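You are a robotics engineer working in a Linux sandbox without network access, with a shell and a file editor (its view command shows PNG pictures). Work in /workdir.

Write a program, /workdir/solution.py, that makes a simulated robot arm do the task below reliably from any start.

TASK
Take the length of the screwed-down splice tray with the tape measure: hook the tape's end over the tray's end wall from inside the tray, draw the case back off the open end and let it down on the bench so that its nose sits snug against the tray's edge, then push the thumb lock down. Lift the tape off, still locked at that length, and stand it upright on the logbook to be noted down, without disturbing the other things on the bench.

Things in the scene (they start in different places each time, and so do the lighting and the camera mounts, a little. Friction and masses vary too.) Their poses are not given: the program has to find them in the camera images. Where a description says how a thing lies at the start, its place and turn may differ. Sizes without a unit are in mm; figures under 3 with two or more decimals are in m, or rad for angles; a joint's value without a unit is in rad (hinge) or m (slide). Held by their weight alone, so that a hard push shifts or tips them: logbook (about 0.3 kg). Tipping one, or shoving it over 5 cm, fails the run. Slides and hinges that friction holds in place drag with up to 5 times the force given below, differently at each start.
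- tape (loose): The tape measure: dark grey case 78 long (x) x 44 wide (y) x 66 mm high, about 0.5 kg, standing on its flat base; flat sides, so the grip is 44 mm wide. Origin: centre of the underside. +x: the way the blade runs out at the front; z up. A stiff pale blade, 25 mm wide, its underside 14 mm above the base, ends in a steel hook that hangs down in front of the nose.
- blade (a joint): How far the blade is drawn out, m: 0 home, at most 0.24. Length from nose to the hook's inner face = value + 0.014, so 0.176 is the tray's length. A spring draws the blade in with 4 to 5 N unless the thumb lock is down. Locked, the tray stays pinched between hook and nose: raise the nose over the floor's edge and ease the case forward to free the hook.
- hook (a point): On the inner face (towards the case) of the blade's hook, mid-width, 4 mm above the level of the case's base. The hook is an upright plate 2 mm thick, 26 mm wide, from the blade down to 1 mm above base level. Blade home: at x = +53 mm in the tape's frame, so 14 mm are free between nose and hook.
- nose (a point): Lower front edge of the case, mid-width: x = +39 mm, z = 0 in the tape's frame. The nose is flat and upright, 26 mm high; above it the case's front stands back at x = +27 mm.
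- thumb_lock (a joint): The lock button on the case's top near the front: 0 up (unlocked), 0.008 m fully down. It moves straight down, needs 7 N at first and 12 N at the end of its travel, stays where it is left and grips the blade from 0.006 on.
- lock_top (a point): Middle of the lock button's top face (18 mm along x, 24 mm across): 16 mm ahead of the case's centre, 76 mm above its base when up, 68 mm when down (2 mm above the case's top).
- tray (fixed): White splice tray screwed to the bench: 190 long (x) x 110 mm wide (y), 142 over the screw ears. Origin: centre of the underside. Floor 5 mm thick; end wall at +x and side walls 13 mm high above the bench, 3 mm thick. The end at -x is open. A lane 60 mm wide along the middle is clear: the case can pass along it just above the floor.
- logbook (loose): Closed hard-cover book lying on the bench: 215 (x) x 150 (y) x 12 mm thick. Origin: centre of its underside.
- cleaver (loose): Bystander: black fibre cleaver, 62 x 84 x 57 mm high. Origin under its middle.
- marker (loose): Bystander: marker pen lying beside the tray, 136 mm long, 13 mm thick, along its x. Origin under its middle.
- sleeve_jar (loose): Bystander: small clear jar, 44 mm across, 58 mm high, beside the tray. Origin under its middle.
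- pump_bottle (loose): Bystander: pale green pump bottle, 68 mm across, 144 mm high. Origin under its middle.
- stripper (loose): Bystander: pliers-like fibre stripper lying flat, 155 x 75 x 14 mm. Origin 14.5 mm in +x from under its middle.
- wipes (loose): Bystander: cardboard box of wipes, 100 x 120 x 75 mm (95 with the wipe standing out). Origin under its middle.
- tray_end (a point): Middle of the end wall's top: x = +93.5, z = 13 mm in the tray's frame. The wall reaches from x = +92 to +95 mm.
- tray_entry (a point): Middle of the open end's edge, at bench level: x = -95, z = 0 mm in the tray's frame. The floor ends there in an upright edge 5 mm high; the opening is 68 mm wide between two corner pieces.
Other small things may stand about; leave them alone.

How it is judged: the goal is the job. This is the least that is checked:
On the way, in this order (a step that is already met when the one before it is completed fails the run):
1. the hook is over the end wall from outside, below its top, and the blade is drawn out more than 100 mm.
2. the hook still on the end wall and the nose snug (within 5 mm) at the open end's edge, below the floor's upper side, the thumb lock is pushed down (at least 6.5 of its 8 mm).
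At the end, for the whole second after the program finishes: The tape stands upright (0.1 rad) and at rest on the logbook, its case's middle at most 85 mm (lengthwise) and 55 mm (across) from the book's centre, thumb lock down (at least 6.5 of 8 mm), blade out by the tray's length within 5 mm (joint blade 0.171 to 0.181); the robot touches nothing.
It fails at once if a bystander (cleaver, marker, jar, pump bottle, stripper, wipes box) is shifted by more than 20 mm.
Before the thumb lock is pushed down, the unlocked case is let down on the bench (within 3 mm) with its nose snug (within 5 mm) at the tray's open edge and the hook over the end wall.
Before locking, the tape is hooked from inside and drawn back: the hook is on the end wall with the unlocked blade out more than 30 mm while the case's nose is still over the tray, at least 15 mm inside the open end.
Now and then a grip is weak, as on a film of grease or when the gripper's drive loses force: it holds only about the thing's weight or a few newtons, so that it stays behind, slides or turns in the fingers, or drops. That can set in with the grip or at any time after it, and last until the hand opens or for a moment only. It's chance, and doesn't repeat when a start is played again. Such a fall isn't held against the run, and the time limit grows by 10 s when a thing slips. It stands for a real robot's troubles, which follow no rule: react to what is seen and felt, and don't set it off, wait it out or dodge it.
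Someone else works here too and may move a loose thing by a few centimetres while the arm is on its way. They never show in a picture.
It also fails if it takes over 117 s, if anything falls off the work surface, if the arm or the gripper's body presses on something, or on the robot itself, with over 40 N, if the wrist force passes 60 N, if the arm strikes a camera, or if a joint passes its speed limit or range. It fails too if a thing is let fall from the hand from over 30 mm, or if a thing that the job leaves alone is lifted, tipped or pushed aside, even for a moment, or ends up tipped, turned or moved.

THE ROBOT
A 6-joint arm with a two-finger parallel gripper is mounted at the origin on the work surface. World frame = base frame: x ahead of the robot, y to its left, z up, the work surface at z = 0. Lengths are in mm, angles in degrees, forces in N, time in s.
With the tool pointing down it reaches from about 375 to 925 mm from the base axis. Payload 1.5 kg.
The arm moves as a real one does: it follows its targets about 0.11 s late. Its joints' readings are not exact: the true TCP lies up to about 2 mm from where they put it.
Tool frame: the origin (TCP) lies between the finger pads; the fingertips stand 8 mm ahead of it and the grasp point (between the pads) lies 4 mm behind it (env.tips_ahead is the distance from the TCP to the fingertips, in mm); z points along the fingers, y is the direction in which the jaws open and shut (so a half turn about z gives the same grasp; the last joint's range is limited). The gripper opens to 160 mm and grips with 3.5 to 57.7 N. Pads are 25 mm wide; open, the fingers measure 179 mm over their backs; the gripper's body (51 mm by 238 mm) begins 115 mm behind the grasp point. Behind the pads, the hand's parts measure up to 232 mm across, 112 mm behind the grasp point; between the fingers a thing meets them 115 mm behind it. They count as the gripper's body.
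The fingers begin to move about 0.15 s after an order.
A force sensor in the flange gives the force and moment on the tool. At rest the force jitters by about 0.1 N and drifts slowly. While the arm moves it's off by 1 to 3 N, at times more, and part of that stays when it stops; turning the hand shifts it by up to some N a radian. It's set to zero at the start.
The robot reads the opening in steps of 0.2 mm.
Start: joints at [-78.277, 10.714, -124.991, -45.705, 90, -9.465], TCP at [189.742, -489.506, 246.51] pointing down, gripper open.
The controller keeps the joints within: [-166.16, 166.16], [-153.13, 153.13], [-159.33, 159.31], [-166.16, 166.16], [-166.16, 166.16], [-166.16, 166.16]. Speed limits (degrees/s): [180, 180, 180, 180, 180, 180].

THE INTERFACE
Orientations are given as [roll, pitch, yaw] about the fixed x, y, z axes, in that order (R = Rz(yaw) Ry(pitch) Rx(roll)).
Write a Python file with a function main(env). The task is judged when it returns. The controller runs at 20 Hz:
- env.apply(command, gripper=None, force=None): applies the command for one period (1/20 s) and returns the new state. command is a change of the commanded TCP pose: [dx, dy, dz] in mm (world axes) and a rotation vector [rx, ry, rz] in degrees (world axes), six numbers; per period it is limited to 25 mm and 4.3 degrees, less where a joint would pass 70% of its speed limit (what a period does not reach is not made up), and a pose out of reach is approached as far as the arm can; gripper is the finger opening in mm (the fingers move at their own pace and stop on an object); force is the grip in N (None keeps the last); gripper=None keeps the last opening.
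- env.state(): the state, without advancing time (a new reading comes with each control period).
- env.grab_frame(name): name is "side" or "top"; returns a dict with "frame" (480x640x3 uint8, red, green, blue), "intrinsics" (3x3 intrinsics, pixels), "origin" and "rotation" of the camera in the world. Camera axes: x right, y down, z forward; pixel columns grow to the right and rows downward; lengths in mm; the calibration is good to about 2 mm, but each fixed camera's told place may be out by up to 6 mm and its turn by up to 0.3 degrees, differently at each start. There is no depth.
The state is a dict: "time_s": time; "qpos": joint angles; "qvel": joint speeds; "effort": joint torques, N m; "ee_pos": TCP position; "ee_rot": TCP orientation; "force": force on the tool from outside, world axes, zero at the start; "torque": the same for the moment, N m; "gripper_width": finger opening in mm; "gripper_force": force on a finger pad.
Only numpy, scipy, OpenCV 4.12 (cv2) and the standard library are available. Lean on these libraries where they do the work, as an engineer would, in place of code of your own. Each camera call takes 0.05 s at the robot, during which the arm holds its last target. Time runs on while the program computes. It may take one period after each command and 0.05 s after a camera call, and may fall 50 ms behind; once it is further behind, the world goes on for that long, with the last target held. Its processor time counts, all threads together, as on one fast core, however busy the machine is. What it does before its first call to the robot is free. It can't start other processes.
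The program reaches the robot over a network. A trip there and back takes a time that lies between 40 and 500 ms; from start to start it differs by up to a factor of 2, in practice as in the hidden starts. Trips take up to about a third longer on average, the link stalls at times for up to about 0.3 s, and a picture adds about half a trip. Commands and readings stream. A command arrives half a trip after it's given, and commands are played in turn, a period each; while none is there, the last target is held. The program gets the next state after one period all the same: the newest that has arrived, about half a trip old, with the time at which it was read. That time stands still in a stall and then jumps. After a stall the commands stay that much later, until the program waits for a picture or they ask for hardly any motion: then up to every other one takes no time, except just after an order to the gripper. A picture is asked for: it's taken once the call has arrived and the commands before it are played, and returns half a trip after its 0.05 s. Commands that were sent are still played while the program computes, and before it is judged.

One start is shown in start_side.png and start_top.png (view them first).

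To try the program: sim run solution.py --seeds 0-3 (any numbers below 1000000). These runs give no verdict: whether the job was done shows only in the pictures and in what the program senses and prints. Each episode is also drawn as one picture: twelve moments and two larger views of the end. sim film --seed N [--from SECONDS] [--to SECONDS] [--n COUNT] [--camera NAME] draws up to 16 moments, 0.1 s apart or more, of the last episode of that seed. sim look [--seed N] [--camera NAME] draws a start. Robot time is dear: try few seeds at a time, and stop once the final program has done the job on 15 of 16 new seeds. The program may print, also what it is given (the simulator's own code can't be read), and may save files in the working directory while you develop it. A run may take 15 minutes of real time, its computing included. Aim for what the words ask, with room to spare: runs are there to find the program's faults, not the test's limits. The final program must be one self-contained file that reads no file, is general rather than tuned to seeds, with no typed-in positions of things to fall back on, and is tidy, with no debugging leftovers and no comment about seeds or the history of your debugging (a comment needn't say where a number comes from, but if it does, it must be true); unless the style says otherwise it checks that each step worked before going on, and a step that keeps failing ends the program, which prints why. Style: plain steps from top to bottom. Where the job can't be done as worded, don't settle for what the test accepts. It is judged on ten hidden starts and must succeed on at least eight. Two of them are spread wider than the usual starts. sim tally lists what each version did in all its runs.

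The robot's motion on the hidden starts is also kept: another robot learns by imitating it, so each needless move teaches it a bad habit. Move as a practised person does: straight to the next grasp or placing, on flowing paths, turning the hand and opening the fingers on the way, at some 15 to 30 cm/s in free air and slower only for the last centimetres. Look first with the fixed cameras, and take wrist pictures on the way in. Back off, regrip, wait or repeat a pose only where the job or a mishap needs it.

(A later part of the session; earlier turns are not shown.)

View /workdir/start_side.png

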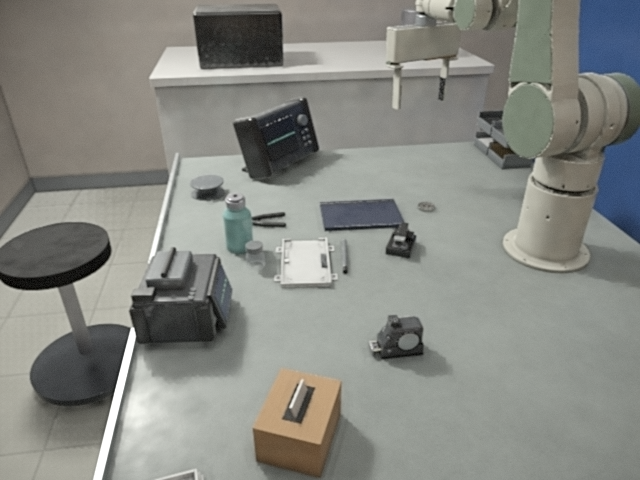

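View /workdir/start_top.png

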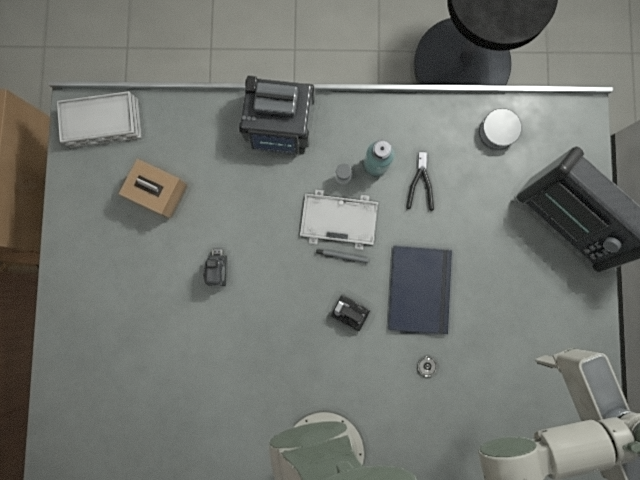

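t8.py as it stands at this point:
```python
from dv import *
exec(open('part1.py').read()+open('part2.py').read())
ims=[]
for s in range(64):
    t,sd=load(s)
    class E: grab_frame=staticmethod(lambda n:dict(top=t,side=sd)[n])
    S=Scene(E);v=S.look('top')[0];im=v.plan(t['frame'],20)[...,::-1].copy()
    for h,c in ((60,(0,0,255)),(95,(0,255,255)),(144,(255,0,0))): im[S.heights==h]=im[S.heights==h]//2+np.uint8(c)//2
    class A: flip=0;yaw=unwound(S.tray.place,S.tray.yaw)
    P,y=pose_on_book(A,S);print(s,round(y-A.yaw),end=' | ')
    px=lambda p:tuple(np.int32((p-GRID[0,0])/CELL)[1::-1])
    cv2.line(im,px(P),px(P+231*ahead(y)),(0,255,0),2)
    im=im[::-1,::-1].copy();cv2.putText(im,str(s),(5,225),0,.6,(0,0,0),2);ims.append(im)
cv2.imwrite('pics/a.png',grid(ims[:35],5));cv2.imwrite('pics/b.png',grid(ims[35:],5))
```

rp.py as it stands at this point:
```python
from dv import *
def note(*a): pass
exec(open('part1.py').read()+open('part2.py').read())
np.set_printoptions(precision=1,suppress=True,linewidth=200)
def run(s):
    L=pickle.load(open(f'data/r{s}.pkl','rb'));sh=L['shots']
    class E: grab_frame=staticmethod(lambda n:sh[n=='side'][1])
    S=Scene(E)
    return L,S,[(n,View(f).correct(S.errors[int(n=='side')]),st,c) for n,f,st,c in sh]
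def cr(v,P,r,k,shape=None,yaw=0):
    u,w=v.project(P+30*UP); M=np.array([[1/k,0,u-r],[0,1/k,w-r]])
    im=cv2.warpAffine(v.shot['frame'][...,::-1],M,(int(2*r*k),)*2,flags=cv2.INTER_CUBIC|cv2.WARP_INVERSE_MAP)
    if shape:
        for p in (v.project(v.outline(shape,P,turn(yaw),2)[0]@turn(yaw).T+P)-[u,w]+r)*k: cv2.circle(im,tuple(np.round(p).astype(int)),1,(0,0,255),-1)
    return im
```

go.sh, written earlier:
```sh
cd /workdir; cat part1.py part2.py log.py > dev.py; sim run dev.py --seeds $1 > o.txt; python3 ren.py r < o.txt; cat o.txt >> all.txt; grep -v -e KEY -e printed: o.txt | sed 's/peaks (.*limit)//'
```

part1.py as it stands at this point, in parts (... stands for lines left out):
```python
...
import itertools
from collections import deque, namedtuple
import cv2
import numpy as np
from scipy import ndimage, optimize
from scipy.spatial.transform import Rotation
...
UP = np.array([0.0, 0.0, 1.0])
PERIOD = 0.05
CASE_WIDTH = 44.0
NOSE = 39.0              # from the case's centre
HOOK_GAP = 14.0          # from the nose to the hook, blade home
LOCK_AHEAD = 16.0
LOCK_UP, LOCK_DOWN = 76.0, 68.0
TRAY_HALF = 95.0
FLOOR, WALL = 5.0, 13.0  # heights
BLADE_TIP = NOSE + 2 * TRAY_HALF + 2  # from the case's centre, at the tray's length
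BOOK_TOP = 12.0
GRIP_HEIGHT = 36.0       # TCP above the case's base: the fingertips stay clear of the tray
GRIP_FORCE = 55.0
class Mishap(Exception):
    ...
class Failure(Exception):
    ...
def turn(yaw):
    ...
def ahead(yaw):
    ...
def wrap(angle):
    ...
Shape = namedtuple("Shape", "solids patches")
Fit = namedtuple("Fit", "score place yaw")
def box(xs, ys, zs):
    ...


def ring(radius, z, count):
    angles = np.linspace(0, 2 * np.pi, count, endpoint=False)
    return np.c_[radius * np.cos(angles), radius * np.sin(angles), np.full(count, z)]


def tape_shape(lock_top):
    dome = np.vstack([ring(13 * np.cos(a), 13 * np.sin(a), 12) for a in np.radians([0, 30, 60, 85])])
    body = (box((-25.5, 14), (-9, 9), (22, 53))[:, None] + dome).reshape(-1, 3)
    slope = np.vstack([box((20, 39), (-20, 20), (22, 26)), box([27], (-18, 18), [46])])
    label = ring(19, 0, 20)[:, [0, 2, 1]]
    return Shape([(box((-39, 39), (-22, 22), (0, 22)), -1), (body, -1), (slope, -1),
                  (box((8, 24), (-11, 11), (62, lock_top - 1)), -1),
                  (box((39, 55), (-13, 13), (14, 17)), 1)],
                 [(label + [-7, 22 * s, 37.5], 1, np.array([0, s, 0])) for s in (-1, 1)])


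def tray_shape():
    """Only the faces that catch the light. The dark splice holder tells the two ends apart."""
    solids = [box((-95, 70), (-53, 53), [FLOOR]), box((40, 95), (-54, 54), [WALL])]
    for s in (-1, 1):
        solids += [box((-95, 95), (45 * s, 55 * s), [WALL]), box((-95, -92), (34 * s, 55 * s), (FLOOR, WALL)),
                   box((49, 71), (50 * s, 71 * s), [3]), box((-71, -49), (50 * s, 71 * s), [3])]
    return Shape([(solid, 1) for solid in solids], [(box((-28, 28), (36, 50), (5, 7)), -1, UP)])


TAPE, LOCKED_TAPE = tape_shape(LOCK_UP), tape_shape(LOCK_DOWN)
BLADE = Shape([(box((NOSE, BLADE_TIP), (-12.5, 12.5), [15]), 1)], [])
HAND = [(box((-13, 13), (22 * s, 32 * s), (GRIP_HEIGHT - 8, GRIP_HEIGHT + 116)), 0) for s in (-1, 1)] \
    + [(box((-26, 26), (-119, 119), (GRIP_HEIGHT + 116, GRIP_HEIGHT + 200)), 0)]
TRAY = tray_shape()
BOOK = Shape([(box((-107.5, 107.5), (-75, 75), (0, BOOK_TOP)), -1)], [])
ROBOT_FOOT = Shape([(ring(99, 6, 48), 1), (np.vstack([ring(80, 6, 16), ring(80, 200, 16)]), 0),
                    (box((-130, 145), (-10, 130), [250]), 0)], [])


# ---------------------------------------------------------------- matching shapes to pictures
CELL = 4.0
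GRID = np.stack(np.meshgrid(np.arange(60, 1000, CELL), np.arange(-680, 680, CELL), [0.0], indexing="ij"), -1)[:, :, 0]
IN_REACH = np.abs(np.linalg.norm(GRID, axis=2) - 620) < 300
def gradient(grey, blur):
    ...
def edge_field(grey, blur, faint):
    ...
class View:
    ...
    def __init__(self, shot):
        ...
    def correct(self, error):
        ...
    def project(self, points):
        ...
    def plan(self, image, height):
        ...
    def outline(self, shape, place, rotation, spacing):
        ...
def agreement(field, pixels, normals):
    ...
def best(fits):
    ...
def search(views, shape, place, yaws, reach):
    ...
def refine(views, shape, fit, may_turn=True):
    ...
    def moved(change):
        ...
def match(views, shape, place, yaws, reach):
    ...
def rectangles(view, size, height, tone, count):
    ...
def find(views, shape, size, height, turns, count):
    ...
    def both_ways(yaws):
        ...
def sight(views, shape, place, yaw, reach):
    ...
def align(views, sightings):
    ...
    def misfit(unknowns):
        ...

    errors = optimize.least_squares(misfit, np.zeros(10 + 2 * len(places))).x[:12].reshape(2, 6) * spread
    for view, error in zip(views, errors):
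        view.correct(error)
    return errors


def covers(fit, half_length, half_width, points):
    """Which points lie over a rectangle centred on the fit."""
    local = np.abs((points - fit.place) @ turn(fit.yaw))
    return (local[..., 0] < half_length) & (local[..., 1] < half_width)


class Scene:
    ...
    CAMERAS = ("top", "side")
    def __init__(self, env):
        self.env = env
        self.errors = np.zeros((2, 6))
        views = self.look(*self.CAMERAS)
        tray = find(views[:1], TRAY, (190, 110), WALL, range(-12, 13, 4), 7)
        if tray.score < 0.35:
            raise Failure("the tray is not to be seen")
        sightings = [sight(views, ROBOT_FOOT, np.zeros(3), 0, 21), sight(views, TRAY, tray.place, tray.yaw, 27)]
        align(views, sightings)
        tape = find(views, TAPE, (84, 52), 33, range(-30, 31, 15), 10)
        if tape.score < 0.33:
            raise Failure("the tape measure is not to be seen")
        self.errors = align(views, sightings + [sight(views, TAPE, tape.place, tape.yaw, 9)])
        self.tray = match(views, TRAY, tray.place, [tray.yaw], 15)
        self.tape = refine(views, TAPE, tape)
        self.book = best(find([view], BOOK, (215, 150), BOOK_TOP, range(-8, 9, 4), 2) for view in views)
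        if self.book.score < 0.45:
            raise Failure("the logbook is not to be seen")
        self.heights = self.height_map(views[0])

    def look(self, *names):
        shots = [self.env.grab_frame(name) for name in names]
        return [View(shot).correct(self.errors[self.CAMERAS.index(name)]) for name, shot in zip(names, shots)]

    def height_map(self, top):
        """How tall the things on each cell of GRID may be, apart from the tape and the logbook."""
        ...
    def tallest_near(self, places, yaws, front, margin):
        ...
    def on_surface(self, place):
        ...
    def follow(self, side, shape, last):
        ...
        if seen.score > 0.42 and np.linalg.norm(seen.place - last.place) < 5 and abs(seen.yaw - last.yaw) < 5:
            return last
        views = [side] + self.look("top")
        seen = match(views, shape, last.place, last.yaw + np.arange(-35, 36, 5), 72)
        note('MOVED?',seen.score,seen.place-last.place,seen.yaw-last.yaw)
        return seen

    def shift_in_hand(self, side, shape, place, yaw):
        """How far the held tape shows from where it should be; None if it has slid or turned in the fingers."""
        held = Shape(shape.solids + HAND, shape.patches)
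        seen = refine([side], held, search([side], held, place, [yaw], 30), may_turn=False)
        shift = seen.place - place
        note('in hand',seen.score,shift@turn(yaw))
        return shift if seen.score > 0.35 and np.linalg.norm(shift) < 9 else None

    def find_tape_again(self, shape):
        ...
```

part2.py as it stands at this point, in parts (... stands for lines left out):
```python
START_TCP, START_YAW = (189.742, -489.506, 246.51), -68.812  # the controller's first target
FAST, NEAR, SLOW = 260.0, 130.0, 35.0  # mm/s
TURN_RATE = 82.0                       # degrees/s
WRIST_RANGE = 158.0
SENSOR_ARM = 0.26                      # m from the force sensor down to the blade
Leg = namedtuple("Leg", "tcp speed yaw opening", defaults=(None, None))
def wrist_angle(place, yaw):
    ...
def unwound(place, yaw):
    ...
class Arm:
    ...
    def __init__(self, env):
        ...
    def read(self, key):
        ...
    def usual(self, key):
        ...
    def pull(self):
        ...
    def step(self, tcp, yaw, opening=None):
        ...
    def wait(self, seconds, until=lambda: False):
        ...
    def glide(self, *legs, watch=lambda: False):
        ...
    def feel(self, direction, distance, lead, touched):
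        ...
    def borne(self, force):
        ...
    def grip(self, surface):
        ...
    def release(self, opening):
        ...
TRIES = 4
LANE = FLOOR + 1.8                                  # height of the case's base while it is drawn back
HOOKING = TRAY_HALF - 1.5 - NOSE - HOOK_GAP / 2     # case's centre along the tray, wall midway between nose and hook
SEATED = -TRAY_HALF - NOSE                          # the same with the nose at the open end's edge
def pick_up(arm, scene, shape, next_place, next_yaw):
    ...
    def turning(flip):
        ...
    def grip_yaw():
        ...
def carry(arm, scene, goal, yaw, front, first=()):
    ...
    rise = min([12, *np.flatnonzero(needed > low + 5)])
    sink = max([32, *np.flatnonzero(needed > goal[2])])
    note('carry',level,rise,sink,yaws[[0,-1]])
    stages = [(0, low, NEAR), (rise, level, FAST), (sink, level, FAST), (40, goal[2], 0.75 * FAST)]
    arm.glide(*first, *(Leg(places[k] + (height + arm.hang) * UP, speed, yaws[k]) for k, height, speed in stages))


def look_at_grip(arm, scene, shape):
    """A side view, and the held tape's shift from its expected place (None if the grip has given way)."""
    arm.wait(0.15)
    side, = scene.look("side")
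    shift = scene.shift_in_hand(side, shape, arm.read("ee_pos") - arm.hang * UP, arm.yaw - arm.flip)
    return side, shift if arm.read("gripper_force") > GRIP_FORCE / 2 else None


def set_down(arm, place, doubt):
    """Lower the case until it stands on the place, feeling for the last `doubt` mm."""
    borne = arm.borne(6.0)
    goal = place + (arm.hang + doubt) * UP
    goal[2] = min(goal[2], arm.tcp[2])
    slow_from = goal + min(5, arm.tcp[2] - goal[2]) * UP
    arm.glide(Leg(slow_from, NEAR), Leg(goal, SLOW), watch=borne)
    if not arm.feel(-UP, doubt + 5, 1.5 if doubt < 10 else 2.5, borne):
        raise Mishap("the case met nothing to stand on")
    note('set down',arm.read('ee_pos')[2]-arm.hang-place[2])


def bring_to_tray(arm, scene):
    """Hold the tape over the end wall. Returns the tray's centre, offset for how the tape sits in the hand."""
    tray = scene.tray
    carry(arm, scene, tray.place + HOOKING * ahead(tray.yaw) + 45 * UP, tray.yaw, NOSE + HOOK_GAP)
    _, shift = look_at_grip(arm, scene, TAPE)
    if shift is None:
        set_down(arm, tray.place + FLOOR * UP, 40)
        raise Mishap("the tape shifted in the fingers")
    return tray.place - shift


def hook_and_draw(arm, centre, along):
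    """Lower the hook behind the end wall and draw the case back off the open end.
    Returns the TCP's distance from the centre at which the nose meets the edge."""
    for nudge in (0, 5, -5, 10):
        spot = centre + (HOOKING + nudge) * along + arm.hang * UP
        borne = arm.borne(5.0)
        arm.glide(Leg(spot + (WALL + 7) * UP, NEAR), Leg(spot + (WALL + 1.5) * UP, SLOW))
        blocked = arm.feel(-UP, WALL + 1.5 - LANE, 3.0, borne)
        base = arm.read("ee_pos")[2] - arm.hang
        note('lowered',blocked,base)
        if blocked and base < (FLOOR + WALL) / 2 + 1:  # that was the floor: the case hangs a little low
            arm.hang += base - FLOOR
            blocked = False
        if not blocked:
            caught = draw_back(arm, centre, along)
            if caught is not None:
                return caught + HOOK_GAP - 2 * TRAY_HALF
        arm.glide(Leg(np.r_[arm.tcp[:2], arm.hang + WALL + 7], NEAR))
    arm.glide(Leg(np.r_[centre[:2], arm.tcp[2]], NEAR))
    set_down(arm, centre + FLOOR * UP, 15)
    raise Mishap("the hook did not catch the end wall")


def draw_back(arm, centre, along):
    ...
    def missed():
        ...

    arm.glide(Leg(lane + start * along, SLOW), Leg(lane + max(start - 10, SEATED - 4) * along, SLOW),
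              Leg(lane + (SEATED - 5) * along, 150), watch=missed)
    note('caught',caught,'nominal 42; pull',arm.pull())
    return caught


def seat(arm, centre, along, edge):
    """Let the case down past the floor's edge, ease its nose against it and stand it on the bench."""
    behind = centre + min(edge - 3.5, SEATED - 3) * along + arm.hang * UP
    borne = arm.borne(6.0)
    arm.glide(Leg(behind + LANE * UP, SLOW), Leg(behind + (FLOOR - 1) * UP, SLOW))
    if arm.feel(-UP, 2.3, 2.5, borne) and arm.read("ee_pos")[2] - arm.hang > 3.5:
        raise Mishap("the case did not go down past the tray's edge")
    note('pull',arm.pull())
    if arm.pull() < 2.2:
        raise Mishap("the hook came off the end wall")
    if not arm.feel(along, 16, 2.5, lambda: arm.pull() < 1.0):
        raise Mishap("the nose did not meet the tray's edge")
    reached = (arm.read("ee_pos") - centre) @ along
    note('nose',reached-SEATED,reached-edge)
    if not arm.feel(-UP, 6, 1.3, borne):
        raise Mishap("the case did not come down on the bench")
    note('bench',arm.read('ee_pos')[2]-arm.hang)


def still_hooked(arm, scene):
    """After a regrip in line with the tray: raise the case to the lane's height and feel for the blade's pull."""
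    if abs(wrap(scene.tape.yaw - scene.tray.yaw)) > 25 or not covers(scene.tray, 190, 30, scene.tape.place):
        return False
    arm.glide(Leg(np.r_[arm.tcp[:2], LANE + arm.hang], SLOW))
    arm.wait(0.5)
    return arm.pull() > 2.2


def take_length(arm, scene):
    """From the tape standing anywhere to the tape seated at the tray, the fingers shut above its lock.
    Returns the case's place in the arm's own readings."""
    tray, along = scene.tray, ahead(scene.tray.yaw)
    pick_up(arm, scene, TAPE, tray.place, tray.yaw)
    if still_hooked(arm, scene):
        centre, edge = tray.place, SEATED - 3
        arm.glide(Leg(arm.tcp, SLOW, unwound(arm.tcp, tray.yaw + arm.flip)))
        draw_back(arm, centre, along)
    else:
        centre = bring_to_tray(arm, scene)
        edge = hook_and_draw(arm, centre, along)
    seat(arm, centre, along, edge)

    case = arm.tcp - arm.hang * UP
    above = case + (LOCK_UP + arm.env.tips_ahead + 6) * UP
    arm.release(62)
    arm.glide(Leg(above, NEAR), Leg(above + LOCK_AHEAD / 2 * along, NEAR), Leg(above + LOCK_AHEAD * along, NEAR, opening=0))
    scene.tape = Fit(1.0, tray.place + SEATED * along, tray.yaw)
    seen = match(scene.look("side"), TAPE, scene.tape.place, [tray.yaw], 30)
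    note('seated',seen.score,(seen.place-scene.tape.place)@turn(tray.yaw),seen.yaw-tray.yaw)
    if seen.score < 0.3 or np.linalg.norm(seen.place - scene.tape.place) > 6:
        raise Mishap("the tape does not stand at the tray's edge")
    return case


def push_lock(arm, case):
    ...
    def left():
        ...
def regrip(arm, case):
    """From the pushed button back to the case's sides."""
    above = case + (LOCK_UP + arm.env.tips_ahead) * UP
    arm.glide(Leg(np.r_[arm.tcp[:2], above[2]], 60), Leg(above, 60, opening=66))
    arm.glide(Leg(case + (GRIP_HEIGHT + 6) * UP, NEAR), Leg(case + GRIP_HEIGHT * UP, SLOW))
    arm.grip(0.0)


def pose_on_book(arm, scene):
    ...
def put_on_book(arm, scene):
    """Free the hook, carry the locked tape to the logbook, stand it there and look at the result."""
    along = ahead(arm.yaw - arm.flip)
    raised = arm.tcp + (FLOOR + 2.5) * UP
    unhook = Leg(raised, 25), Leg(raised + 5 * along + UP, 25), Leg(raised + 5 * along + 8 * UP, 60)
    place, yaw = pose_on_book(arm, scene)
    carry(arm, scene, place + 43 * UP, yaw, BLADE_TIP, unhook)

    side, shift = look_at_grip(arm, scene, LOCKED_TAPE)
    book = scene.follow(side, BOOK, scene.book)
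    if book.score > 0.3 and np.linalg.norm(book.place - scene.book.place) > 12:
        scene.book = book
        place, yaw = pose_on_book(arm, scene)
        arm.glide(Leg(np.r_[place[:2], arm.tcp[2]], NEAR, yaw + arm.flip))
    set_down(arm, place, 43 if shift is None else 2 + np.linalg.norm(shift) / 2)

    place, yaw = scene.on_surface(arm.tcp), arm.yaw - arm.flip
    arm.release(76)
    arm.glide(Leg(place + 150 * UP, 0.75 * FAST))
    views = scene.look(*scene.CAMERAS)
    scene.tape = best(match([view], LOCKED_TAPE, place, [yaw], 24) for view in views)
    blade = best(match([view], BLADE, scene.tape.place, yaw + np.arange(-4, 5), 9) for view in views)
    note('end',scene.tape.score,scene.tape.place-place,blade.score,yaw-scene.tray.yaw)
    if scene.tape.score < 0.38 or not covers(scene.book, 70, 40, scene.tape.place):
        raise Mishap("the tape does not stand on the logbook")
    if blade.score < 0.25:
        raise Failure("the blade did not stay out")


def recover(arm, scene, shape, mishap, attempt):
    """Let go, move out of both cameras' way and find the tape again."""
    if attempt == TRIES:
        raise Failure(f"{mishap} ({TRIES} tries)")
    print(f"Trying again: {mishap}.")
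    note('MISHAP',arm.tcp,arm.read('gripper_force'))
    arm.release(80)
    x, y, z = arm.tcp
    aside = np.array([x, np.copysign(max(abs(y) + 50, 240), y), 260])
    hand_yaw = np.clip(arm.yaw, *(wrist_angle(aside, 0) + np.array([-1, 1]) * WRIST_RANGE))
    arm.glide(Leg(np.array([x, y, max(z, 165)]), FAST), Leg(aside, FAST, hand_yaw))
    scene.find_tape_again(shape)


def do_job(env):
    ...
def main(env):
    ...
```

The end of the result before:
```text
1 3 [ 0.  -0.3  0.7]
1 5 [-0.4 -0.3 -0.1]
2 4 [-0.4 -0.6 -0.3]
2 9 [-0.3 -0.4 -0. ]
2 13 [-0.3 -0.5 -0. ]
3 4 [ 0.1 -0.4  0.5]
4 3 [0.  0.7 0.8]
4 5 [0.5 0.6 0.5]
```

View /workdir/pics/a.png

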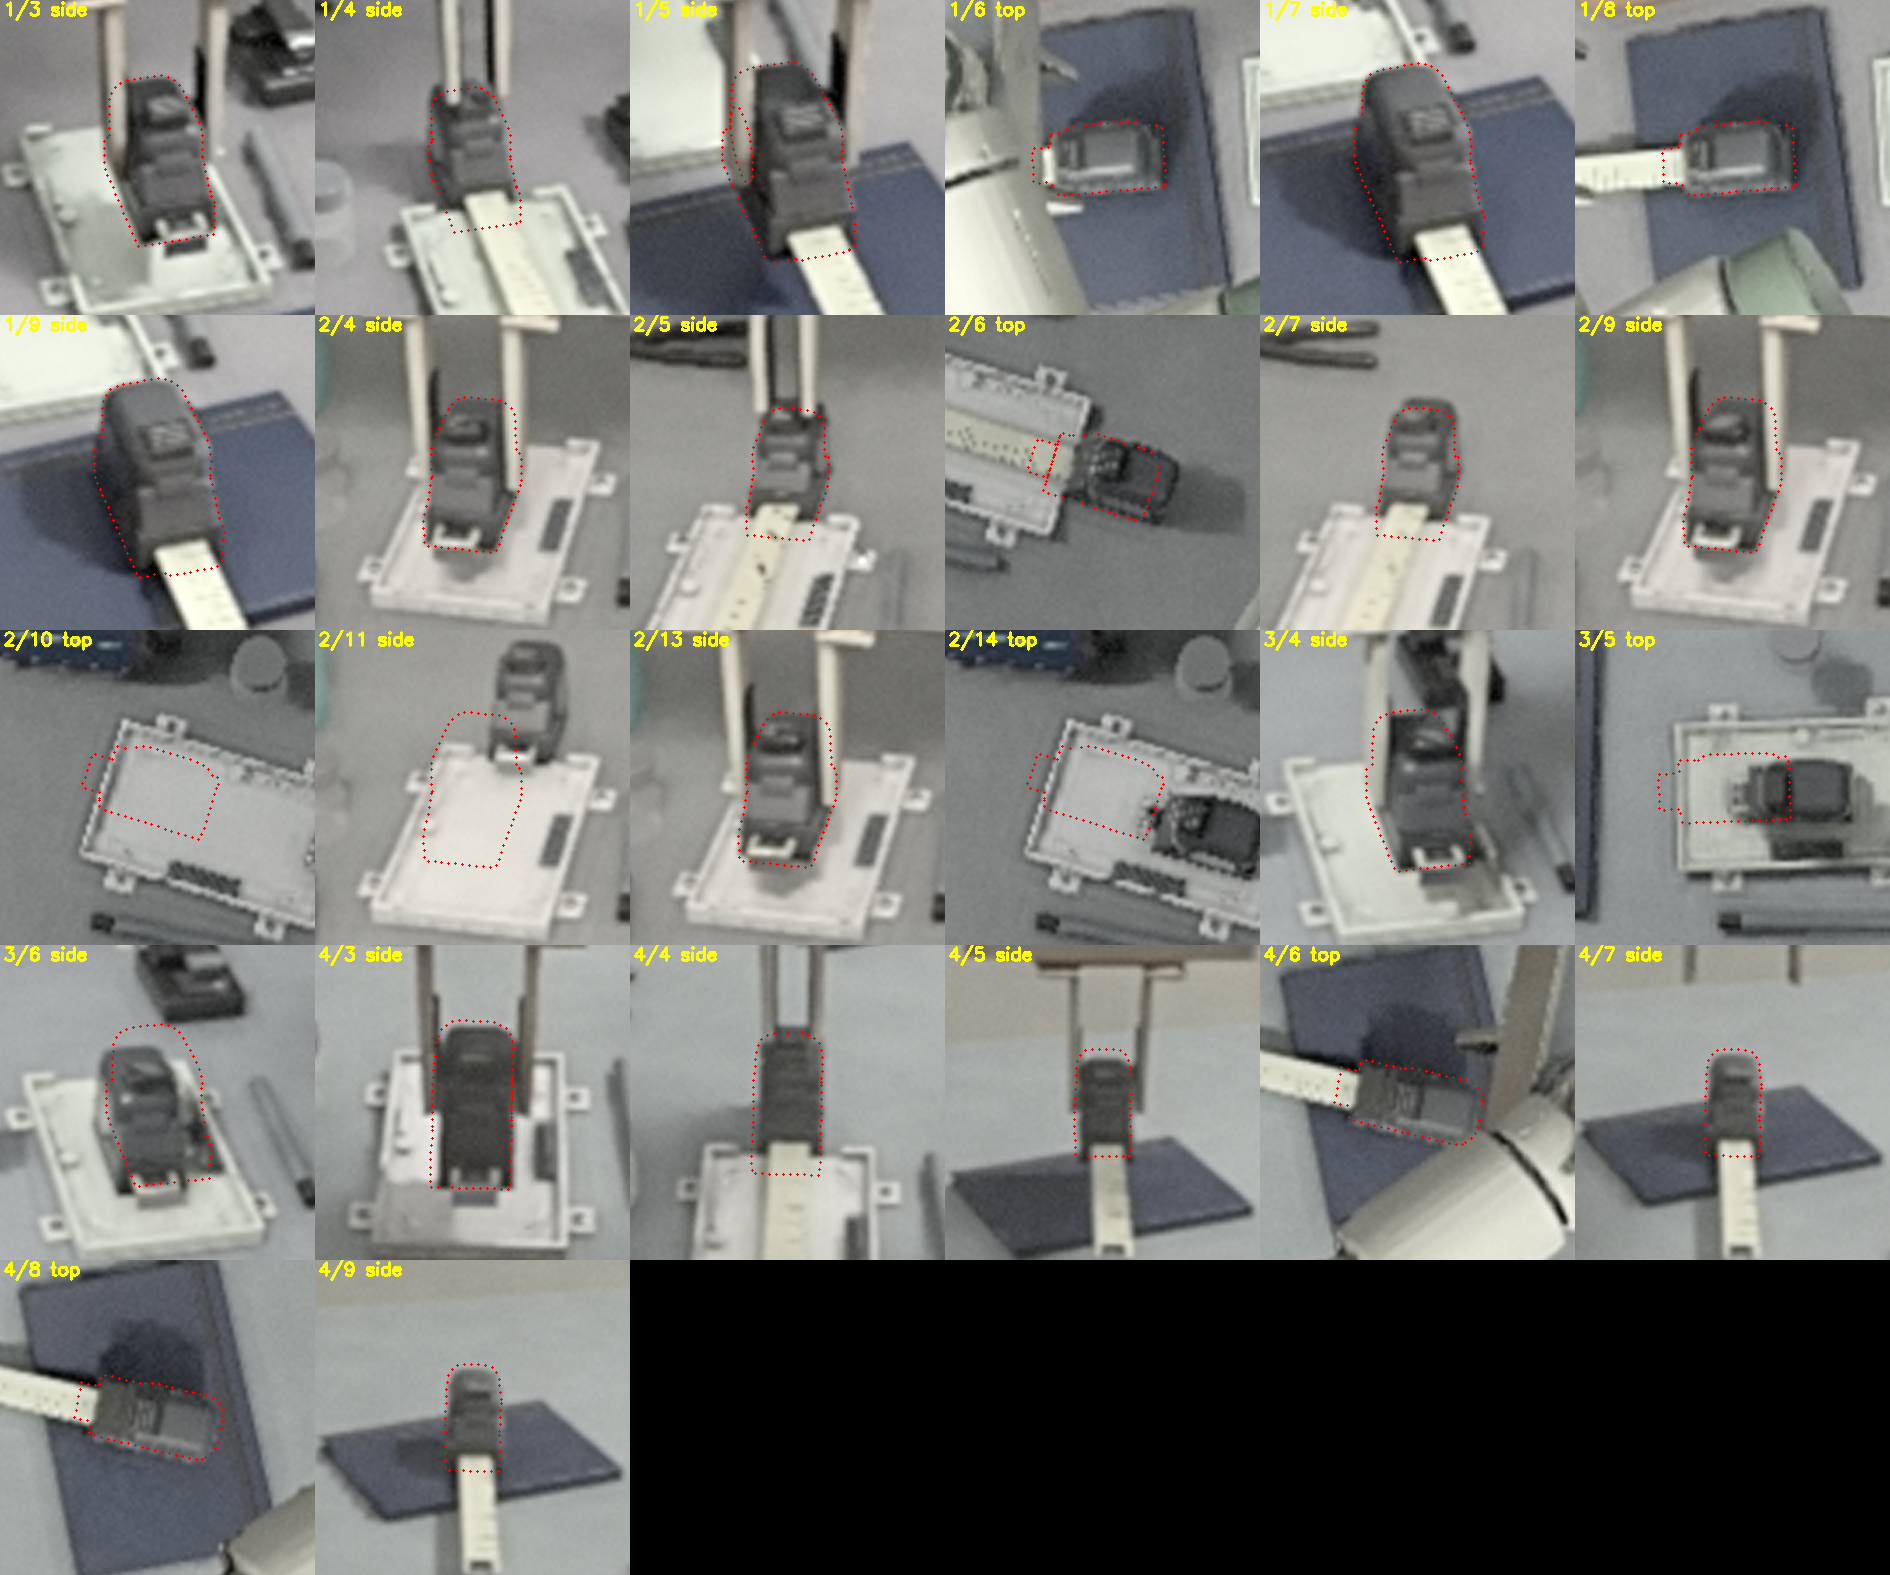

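```bash
cd /workdir; python3 - <<'E'
s=open('part1.py').read()
a=s.index("def tape_shape");b=s.index("def tray_shape")
s=s[:a]+'''def tape_shape(lock_top, blade_end, *extras):
    dome = np.vstack([ring(13 * np.cos(a), 13 * np.sin(a), 12) for a in np.radians([0, 30, 60, 85])])
    body = (box((-25.5, 14), (-9, 9), (22, 53))[:, None] + dome).reshape(-1, 3)
    slope = np.vstack([box((20, NOSE), (-20, 20), (22, 26)), box([27], (-18, 18), [46])])
    lock = box((8, 24), (-11, 11), (62, lock_top - 1))
    blade = box((NOSE, blade_end), (-13, 13), (14, 16))
    label = ring(19, 0, 20)[:, [0, 2, 1]]
    solids = [(box((-NOSE, NOSE), (-22, 22), (0, 22)), -1), (body, -1), (slope, -1), (lock, -1), (blade, 1)]
    labels = [(label + [-7, 22 * s, 37.5], 1, np.array([0, s, 0])) for s in (-1, 1)]
    return Shape(solids + list(extras), labels + [(blade, 1, ahead(0))])


'''+s[b:]
a=s.index("TAPE, LOCKED_TAPE =");b=s.index("TRAY = tray_shape()")
s=s[:a]+'''HAND = [(box((-13, 13), (24 * s, 32 * s), (GRIP_HEIGHT - 8, GRIP_HEIGHT + 116)), 0) for s in (-1, 1)]
HAND += [(box((-26, 26), (-119, 119), (GRIP_HEIGHT + 116, GRIP_HEIGHT + 200)), 0)]
HOOK = box((53, 55), (-13, 13), (1, 13))
REST_OF_BLADE = box((95, BLADE_TIP), (-15, 15), (12, 18)), 0
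TAPE = tape_shape(LOCK_UP, 54, (HOOK, 0))
HELD_TAPE = tape_shape(LOCK_UP, 54, (HOOK, -1), *HAND)
SEATED_TAPE = tape_shape(LOCK_UP, 60, (box((NOSE, 150), (-55, 55), [FLOOR + 2]), 0))
LOCKED_TAPE = tape_shape(LOCK_DOWN, 100, REST_OF_BLADE)
HELD_LOCKED_TAPE = tape_shape(LOCK_DOWN, 100, REST_OF_BLADE, *HAND)
BLADE = Shape([(box((NOSE, BLADE_TIP), (-12.5, 12.5), [15]), 1)], [])
'''+s[b:]
open('part1.py','w').write(s)
E
python3 t8.py >/dev/null; cat > t9.py <<'E'
from rp import *
import sys
for s in map(int,sys.argv[1:]):
    L,S,V=run(s);y=S.tray.yaw
    for tm in {2:[3.2],3:[2.9]}.get(s,[]):
        r=min(L['rows'],key=lambda r:abs(r[0]['time_s']-tm));print('MOVE at',r[0]['ee_pos']-S.tape.place)
    locked=[t for t,a in L['notes'] if a[0]=='lock']+[999]
    for i,(n,v,st,c) in enumerate(V):
        if i<3 or 125<c[2]<140 or c[2]>250:continue
        lk=st['time_s']>locked[0]
        if 40<st['gripper_width']<45 and st['gripper_force']>1: P=st['ee_pos']-36.4*UP;sh='HELD_LOCKED_TAPE' if lk else 'HELD_TAPE'
        elif lk: P=S.on_surface(st['ee_pos']);sh='LOCKED_TAPE'
        else: P=S.tray.place+SEATED*ahead(y);sh='SEATED_TAPE'
        f=[refine([v],eval(sh),search([v],eval(sh),P,[y],r),False) for r in (3,45)]
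        print(s,i,n,sh,*['%.2f %s'%(g.score,((g.place-P)@turn(y))[:2]) for g in f], 'if slid 6,12,20: ',*['%.2f'%refine([v],eval(sh),search([v],eval(sh),P+d*UP,[y],3),False).score for d in (6,12,20)])
E
python3 t9.py 1 2 3 4; python3 - <<'E'
from rp import *
o=[]
for s in range(64):
    t,sd=load(s)
    class E: grab_frame=staticmethod(lambda n:dict(top=t,side=sd)[n])
    S=Scene(E);o.append('%d:%.2f/%d'%(s,S.tape.score,round(S.tape.yaw%360)))
print(*o)
E
```

```text
1 3 side HELD_TAPE 0.58 [-0.2  1.4] 0.58 [-0.2  1.4] if slid 6,12,20:  0.55 0.51 0.31
1 4 side SEATED_TAPE 0.55 [ 0.6 -1. ] 0.55 [ 0.6 -1. ] if slid 6,12,20:  0.54 0.53 0.19
1 5 side HELD_LOCKED_TAPE 0.66 [-1.1  0.5] 0.66 [-1.1  0.5] if slid 6,12,20:  0.64 0.62 0.59
1 6 top LOCKED_TAPE 0.14 [-5.3 -6. ] 0.25 [-17.8 -20.2] if slid 6,12,20:  0.14 0.15 0.15
1 7 side LOCKED_TAPE 0.51 [-0.5 -1.2] 0.51 [-0.5 -1.2] if slid 6,12,20:  0.49 0.47 0.37
MOVE at [-96.5 -27.6 162.9]
2 4 side HELD_TAPE 0.53 [0.6 0.1] 0.53 [0.6 0.1] if slid 6,12,20:  0.52 0.21 0.22
2 5 side SEATED_TAPE 0.60 [-4.2 -1.4] 0.60 [-4.  -1.3] if slid 6,12,20:  0.60 0.60 0.24
2 9 side HELD_TAPE 0.56 [0.4 0.3] 0.56 [0.4 0.3] if slid 6,12,20:  0.54 0.52 0.16
2 13 side HELD_TAPE 0.52 [-3.8 -0.8] 0.52 [-3.8 -0.8] if slid 6,12,20:  0.50 0.48 0.23
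2 17 side HELD_TAPE 0.53 [2.2 0.5] 0.53 [2.2 0.5] if slid 6,12,20:  0.51 0.20 0.21
2 18 side SEATED_TAPE 0.59 [-2.  -0.2] 0.59 [-2.  -0.2] if slid 6,12,20:  0.60 0.60 0.27
MOVE at [-201.6 -109.3  201.9]
3 4 side HELD_TAPE 0.49 [3.8 1.7] 0.48 [3.8 1.7] if slid 6,12,20:  0.47 0.17 0.20
4 3 side HELD_TAPE 0.47 [3.  2.7] 0.48 [3.  2.7] if slid 6,12,20:  0.43 0.13 0.14
4 4 side SEATED_TAPE 0.69 [ 2.9 -0.7] 0.69 [ 2.9 -0.7] if slid 6,12,20:  0.67 0.50 0.50
4 5 side HELD_LOCKED_TAPE 0.59 [16.3  2.1] 0.58 [15.8  2.2] if slid 6,12,20:  0.56 0.54 0.16
4 6 top LOCKED_TAPE 0.34 [3.3 1.3] 0.26 [ 17.7 -35. ] if slid 6,12,20:  0.15 0.16 0.34
4 7 side LOCKED_TAPE 0.53 [8.8 0.5] 0.53 [8.8 0.5] if slid 6,12,20:  0.51 0.50 0.47
0:0.61/76 1:0.68/185 2:0.62/44 3:0.66/31 4:0.58/51 5:0.59/143 6:0.63/170 7:0.67/186 8:0.46/16 9:0.67/124 10:0.60/106 11:0.65/274 12:0.61/136 13:0.61/114 14:0.66/228 15:0.57/101 16:0.63/190 17:0.65/349 18:0.64/175 19:0.64/97 20:0.63/200 21:0.66/324 22:0.68/306 23:0.58/177 24:0.58/342 25:0.58/253 26:0.69/352 27:0.62/346 28:0.59/35 29:0.64/214 30:0.65/211 31:0.68/204 32:0.68/253 33:0.61/174 34:0.60/20 35:0.63/168 36:0.63/160 37:0.64/155 38:0.65/356 39:0.60/132 40:0.68/11 41:0.63/231 42:0.56/243 43:0.61/83 44:0.65/242 45:0.68/2 46:0.60/98 47:0.64/30 48:0.62/298 49:0.52/124 50:0.49/251 51:0.69/305 52:0.63/349 53:0.66/167 54:0.63/125 55:0.69/320 56:0.66/70 57:0.62/170 58:0.61/42 59:0.63/123 60:0.66/167 61:0.67/268 62:0.60/282 63:0.57/263
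```

```bash
cd /workdir; python3 - <<'E'
def rep(s,a,b):
    assert a in s,a
    return s.replace(a,b)
def between(s,a,b,new):
    i=s.index(a);j=s.index(b,i) if b else len(s); return s[:i]+new+s[j:]
s=open('part1.py').read()
s=between(s,"        self.errors = align(views, sightings +","        self.heights =",'''        book = best(find([view], BOOK, (215, 150), BOOK_TOP, range(-8, 9, 4), 2) for view in views)
        if book.score < 0.45:
            raise Failure("the logbook is not to be seen")
        sightings.append(sight(views, TAPE, tape.place, tape.yaw, 9))
        if all(match([view], BOOK, book.place, [book.yaw], 9).score > 0.55 for view in views):
            sightings.append(sight(views, BOOK, book.place, book.yaw, 9))
        self.errors = align(views, sightings)
        self.tray = match(views, TRAY, tray.place, [tray.yaw], 15)
        self.tape = refine(views, TAPE, tape)
        self.book = match(views, BOOK, book.place, [book.yaw], 6)
''')
s=between(s,"    def shift_in_hand",None,'''    def find_tape_again(self, shape, near):
        """Search round the place where the tape was lost, and along the tray, where its spring may have drawn it."""
        views = self.look(*self.CAMERAS)
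        spots = [*(near + box((-70, 0, 70), (-70, 0, 70), [0])),
                 *(self.tray.place + np.outer((-100, -30, 40), ahead(self.tray.yaw)))]
        fits = sorted((search(views, shape, self.on_surface(spot), range(0, 360, 10), 36) for spot in spots),
                      key=lambda fit: -fit.score)
        self.tape = best(match(views, shape, self.on_surface(fit.place), fit.yaw + np.arange(-12, 13, 3), 21)
                         for fit in fits[:4])
        note('found again',self.tape)
        if self.tape.score < 0.33:
            raise Failure("the tape measure is not to be seen standing upright")

    def tape_stands_level(self):
        """False if the case may stand astride an edge of the tray or the logbook."""
        corners = self.tape.place + box((-42, 0, 42), (-24, 24), [0]) @ turn(self.tape.yaw).T
        if covers(self.tray, TRAY_HALF + 2, 34, corners).all() or covers(self.book, 107.5, 75, corners).all():
            return True
        return not (covers(self.tray, TRAY_HALF - 7, 71, corners).any() or covers(self.book, 107.5, 75, corners).any())
''')
s=rep(s,"def covers(",'''def sag(side, shape, place, yaw):
    """How much lower than expected a shape shows in the side view; None if it doesn't show there."""
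    seen = refine([side], shape, search([side], shape, place, [yaw], 36), may_turn=False)
    expected, lower = side.project(np.array([place, place - UP]))[:, 1]
    note('sag',seen.score,(seen.place-place)@turn(yaw),(side.project(seen.place)[1] - expected) / (lower - expected))
    return (side.project(seen.place)[1] - expected) / (lower - expected) if seen.score > 0.33 else None


def covers(''')
open('part1.py','w').write(s)

s=open('part2.py').read()
s=between(s,"def look_at_grip","def set_down",'''def look_at_grip(arm, scene, shape):
    """A side view, and how far the held tape has sagged in it (None if the grip has given way)."""
    arm.wait(0.1)
    side, = scene.look("side")
    sagged = sag(side, shape, arm.tcp - arm.hang * UP, arm.yaw - arm.flip)
    return side, sagged if arm.read("gripper_force") > GRIP_FORCE / 2 else None


''')
s=between(s,"def bring_to_tray","def hook_and_draw",'''def bring_to_tray(arm, scene, trust_grip):
    """Hold the tape, level, over the end wall. If it isn't level, stand it in the tray for a fresh grip."""
    tray = scene.tray
    if not scene.tape_stands_level():
        carry(arm, scene, tray.place + 30 * UP, tray.yaw, NOSE + HOOK_GAP)
        set_down(arm, tray.place + FLOOR * UP, 15)
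        raise Mishap("the tape stood askew when it was gripped")
    carry(arm, scene, tray.place + HOOKING * ahead(tray.yaw) + 45 * UP, tray.yaw, NOSE + HOOK_GAP)
    _, sagged = look_at_grip(arm, scene, HELD_TAPE)
    if (sagged is None or abs(sagged) > 5) and not trust_grip:
        set_down(arm, tray.place + FLOOR * UP, 40 if sagged is None else 6 + abs(sagged))
        raise Mishap("the tape shifted in the fingers")


''')
s=rep(s,"bring_to_tray(arm, scene, trust_grip)","bring_to_tray(arm, scene)")
s=rep(s,"if (sagged is None or abs(sagged) > 5) and not trust_grip:","if sagged is None or abs(sagged) > 5:")
s=between(s,"def seat(","def still_hooked",'''def seat(arm, centre, along, edge):
    """Let the case down on the bench behind the floor's edge and ease its nose up to that edge."""
    behind = centre + min(edge - 3.5, SEATED - 2) * along + arm.hang * UP
    borne = arm.borne(4.0)
    arm.glide(Leg(behind + LANE * UP, SLOW), Leg(behind + 3 * UP, SLOW))
    if not arm.feel(-UP, 7, 1.4, borne):
        raise Mishap("the case did not come down on the bench")
    base = arm.read("ee_pos")[2] - arm.hang
    note('bench',base,arm.pull())
    if base > 3.5:
        raise Mishap("the case did not go down past the tray's edge")
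    arm.hang += base
    arm.step(arm.tcp + 0.6 * UP, arm.yaw)  # just off the bench, so that friction isn't taken for the edge
    arm.wait(0.8, until=lambda: arm.read("ee_pos")[2] > arm.hang + 0.2 and arm.pull() > 2.5)
    if arm.pull() < 2.2:
        raise Mishap("the hook came off the end wall")
    if not arm.feel(along, 16, 2.5, lambda: arm.pull() < 1.0):
        raise Mishap("the nose did not meet the tray's edge")
    note('nose',(arm.read("ee_pos") - centre) @ along-SEATED,(arm.read("ee_pos") - centre) @ along-edge)
    arm.step(arm.tcp - 0.8 * UP, arm.yaw)
    arm.wait(0.15)


''')
s=between(s,"    if still_hooked(arm, scene):","    above = case",'''    if still_hooked(arm, scene):
        edge = SEATED - 3
        draw_back(arm, tray.place, along)
    else:
        bring_to_tray(arm, scene)
        edge = hook_and_draw(arm, tray.place, along)
    seat(arm, tray.place, along, edge)

    scene.tape = Fit(1.0, tray.place + SEATED * along, tray.yaw)
    case = scene.tape.place + (arm.hang - GRIP_HEIGHT) * UP
''')
s=rep(s,"    arm.glide(Leg(np.r_[arm.tcp[:2], LANE + arm.hang], SLOW))\n","    arm.glide(Leg(np.r_[arm.tcp[:2], LANE + arm.hang], SLOW, unwound(arm.tcp, scene.tray.yaw + arm.flip)))\n")
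s=rep(s,"    if abs(wrap(scene.tape.yaw - scene.tray.yaw)) > 25 or not covers(scene.tray, 190, 30, scene.tape.place):","    in_line = abs(wrap(scene.tape.yaw - scene.tray.yaw)) < 10 and covers(scene.tray, 160, 10, scene.tape.place)\n    if not (in_line and scene.tape_stands_level()):")
s=between(s,"    scene.tape = Fit(1.0, tray.place + SEATED * along, tray.yaw)\n    seen",'        raise Mishap("the tape does not stand at','''    sagged = sag(*scene.look("side"), SEATED_TAPE, scene.tape.place, tray.yaw)
    if sagged is None or abs(sagged) > 5:
''')
s=rep(s,"side, shift = look_at_grip(arm, scene, LOCKED_TAPE)","side, sagged = look_at_grip(arm, scene, HELD_LOCKED_TAPE)")
s=rep(s,"43 if shift is None else 2 + np.linalg.norm(shift) / 2","43 if sagged is None else max(2, 1.2 * sagged)")
s=between(s,"    views = scene.look(*scene.CAMERAS)\n    scene.tape = best","    note('end'",'''    views = scene.look("side")
    scene.tape = match(views, LOCKED_TAPE, place, [yaw], 24)
    blade = match(views, BLADE, scene.tape.place, yaw + np.arange(-4, 5), 9)
''')
s=rep(s,"scene.tape.score < 0.38 or not covers(scene.book, 70, 40,","scene.tape.score < 0.3 or not covers(scene.book, 75, 45,")
s=rep(s,"    x, y, z = arm.tcp\n","    x, y, z = lost = arm.tcp\n")
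s=rep(s,"find_tape_again(shape)","find_tape_again(shape, lost)")
s=rep(s,"    arm.release(80)\n    x, y, z = lost = arm.tcp",'    lost = arm.read("ee_pos")\n    arm.release(80)\n    x, y, z = arm.tcp')
open('part2.py','w').write(s)
E
time bash go.sh 2-5
```

```text
seed 2: ran (40.24 s, 1.25 s of it while the program computed)
  : {'wrist_N': 21.57, 'joint_speed': 0.43}; upsets: ['tape was moved 19 mm at 3.4 s']
      3.6 follow 0.62 [17.3 -7.9  0. ] 0.52
      3.6 MOVED? 0.53 [17.2 -8.3  0. ] -0.52
      7.0 grip 43.56 54.99 [0.1 0.  0.3]
      7.0 carry 45.00 12 32 [-136.8 -106.4]
      9.7 sag 0.53 [0.7 0.9 0. ] 0.61
     12.3 lowered False 8.58
     14.2 caught 41.68 nominal 42; pull 4.74
     16.4 bench 0.14 5.45
     18.8 nose 0.32 0.64
     20.2 sag 0.61 [-1.8 -0.3  0. ] -1.15
     23.3 lock 0.58 -3.38 [-8.5  1.9 17.1]
     25.7 grip 43.56 55.00 [ 0.3 -0.3  0.6]
     25.7 carry 75.00 3 38 [-106.4 -106.4]
     29.0 sag 0.44 [29.2 -0.5  0. ] 25.40
     29.0 follow 0.71 [0.2 0.6 0. ] 0.00
     37.1 set down -0.10
     38.3 end 0.55 [ 1.8 -0.1  0. ] 0.79 -360.00
    Done: the tape stands on the logbook, locked at the tray's length.
seed 3: ran (13.11 s, 2.39 s of it while the program computed)
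  : {'wrist_N': 11.81, 'joint_speed': 0.46}; upsets: ['tape was moved 25 mm at 3.2 s']
      3.8 follow 0.64 [-13.6  19.8   0. ] 1.13
      3.8 MOVED? 0.45 [-12.8  19.    0. ] 2.69
      7.2 grip 43.76 54.61 [-0.2  0.8 -0.1]
      7.2 carry 75.00 7 32 [-146.8  -86.8]
    Trying again: the tape slipped out of the fingers.
      8.1 MISHAP [ 490.4 -176.   110.9] 53.04
      9.4 found again Fit(score=0.31488096714019775, place=array([ 517.6, -203.9,    0. ]), yaw=np.float64(228.92617544099667))
    Stopped: the tape measure is not to be seen standing upright.
seed 4: ran (33.67 s, 1.16 s of it while the program computed)
  : {'wrist_N': 19.36, 'joint_speed': 0.34}
      5.5 follow 0.67 [0.2 0.9 0. ] -0.29
      8.2 grip 43.56 55.00 [0.2 0.3 0.3]
      8.2 carry 110.00 4 32 [-129.5 -102.4]
     10.1 sag 0.48 [2.6 3.9 0. ] 2.10
     12.4 lowered False 8.71
     14.3 caught 40.33 nominal 42; pull 4.64
     16.3 bench 0.03 4.91
     18.2 nose -1.43 0.24
     19.6 sag 0.71 [2.  2.2 0. ] 1.39
     22.1 lock 0.51 -2.21 [-7.8  4.2 16.6]
     24.5 grip 43.56 55.00 [ 0.3 -0.2  0.5]
     24.5 carry 75.00 12 32 [-102.4 -102.4]
     27.4 sag 0.59 [8.4 2.4 0. ] 3.89
     27.4 follow 0.60 [1.  2.1 0. ] 0.41
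     30.6 set down 0.03
     31.8 end 0.53 [0.  5.6 0. ] 0.70 -360.00
    Done: the tape stands on the logbook, locked at the tray's length.
seed 5: stopped at 117.01 s: out of time (117.01 s, 4.12 s of it while the program computed)
  : {'wrist_N': 25.36, 'joint_speed': 0.28}
      5.2 follow 0.70 [-0.2  0.2  0. ] 0.67
      7.8 grip 43.56 54.94 [13.2 -5.4 20.3]
      7.8 carry 75.00 0 36 [-37.6 -98.7]
      9.8 sag 0.54 [-12.3 -10.6   0. ] -9.81
    Trying again: the case met nothing to stand on.
     28.5 MISHAP [603.6 184.6  56.3] 54.92
     30.0 found again Fit(score=0.6157103776931763, place=array([615.4, 179.6,   5. ]), yaw=np.float64(82.13200390327562))
     32.8 follow 0.64 [0.6 1.5 0. ] 0.45
     35.3 grip 44.35 55.19 [10.9 -3.1 19.9]
     35.3 carry 30.00 0 32 [-97.9 -98.7]
    Trying again: the case met nothing to stand on.
     53.2 MISHAP [603.6 184.6  55.9] 54.06
     54.7 found again Fit(score=0.6359826922416687, place=array([605.5, 180. ,   5. ]), yaw=np.float64(80.52634148924847))
     57.6 follow 0.67 [0.6 1.6 0. ] 0.53
     60.2 grip 43.56 54.99 [12.7 -5.  20. ]
     61.6 carry 45.00 12 32 [-98.7 -98.7]
     62.5 sag 0.57 [-23.7 -12.    0. ] -18.93
    Trying again: the case met nothing to stand on.
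     88.8 MISHAP [603.6 184.6  56. ] 54.99
     90.3 found again Fit(score=0.6470734477043152, place=array([611.2, 180.9,   5. ]), yaw=np.float64(80.6609383386267))
     93.1 follow 0.65 [0.6 1.8 0. ] 0.32
     95.7 grip 43.76 54.87 [11.9 -4.1 19.9]
     97.1 carry 45.00 12 32 [-98.7 -98.7]
     98.0 sag 0.54 [-24.4 -10.7   0. ] -19.56
seed 2 drawn, picture: /workdir/pics/film_74_2.png
seed 3 drawn, picture: /workdir/pics/film_74_3.png
seed 4 drawn, picture: /workdir/pics/film_74_4.png
seed 5 drawn, picture: /workdir/pics/film_74_5.png
4 run

real	2m35.103s
user	0m0.091s
sys	0m0.017s
```

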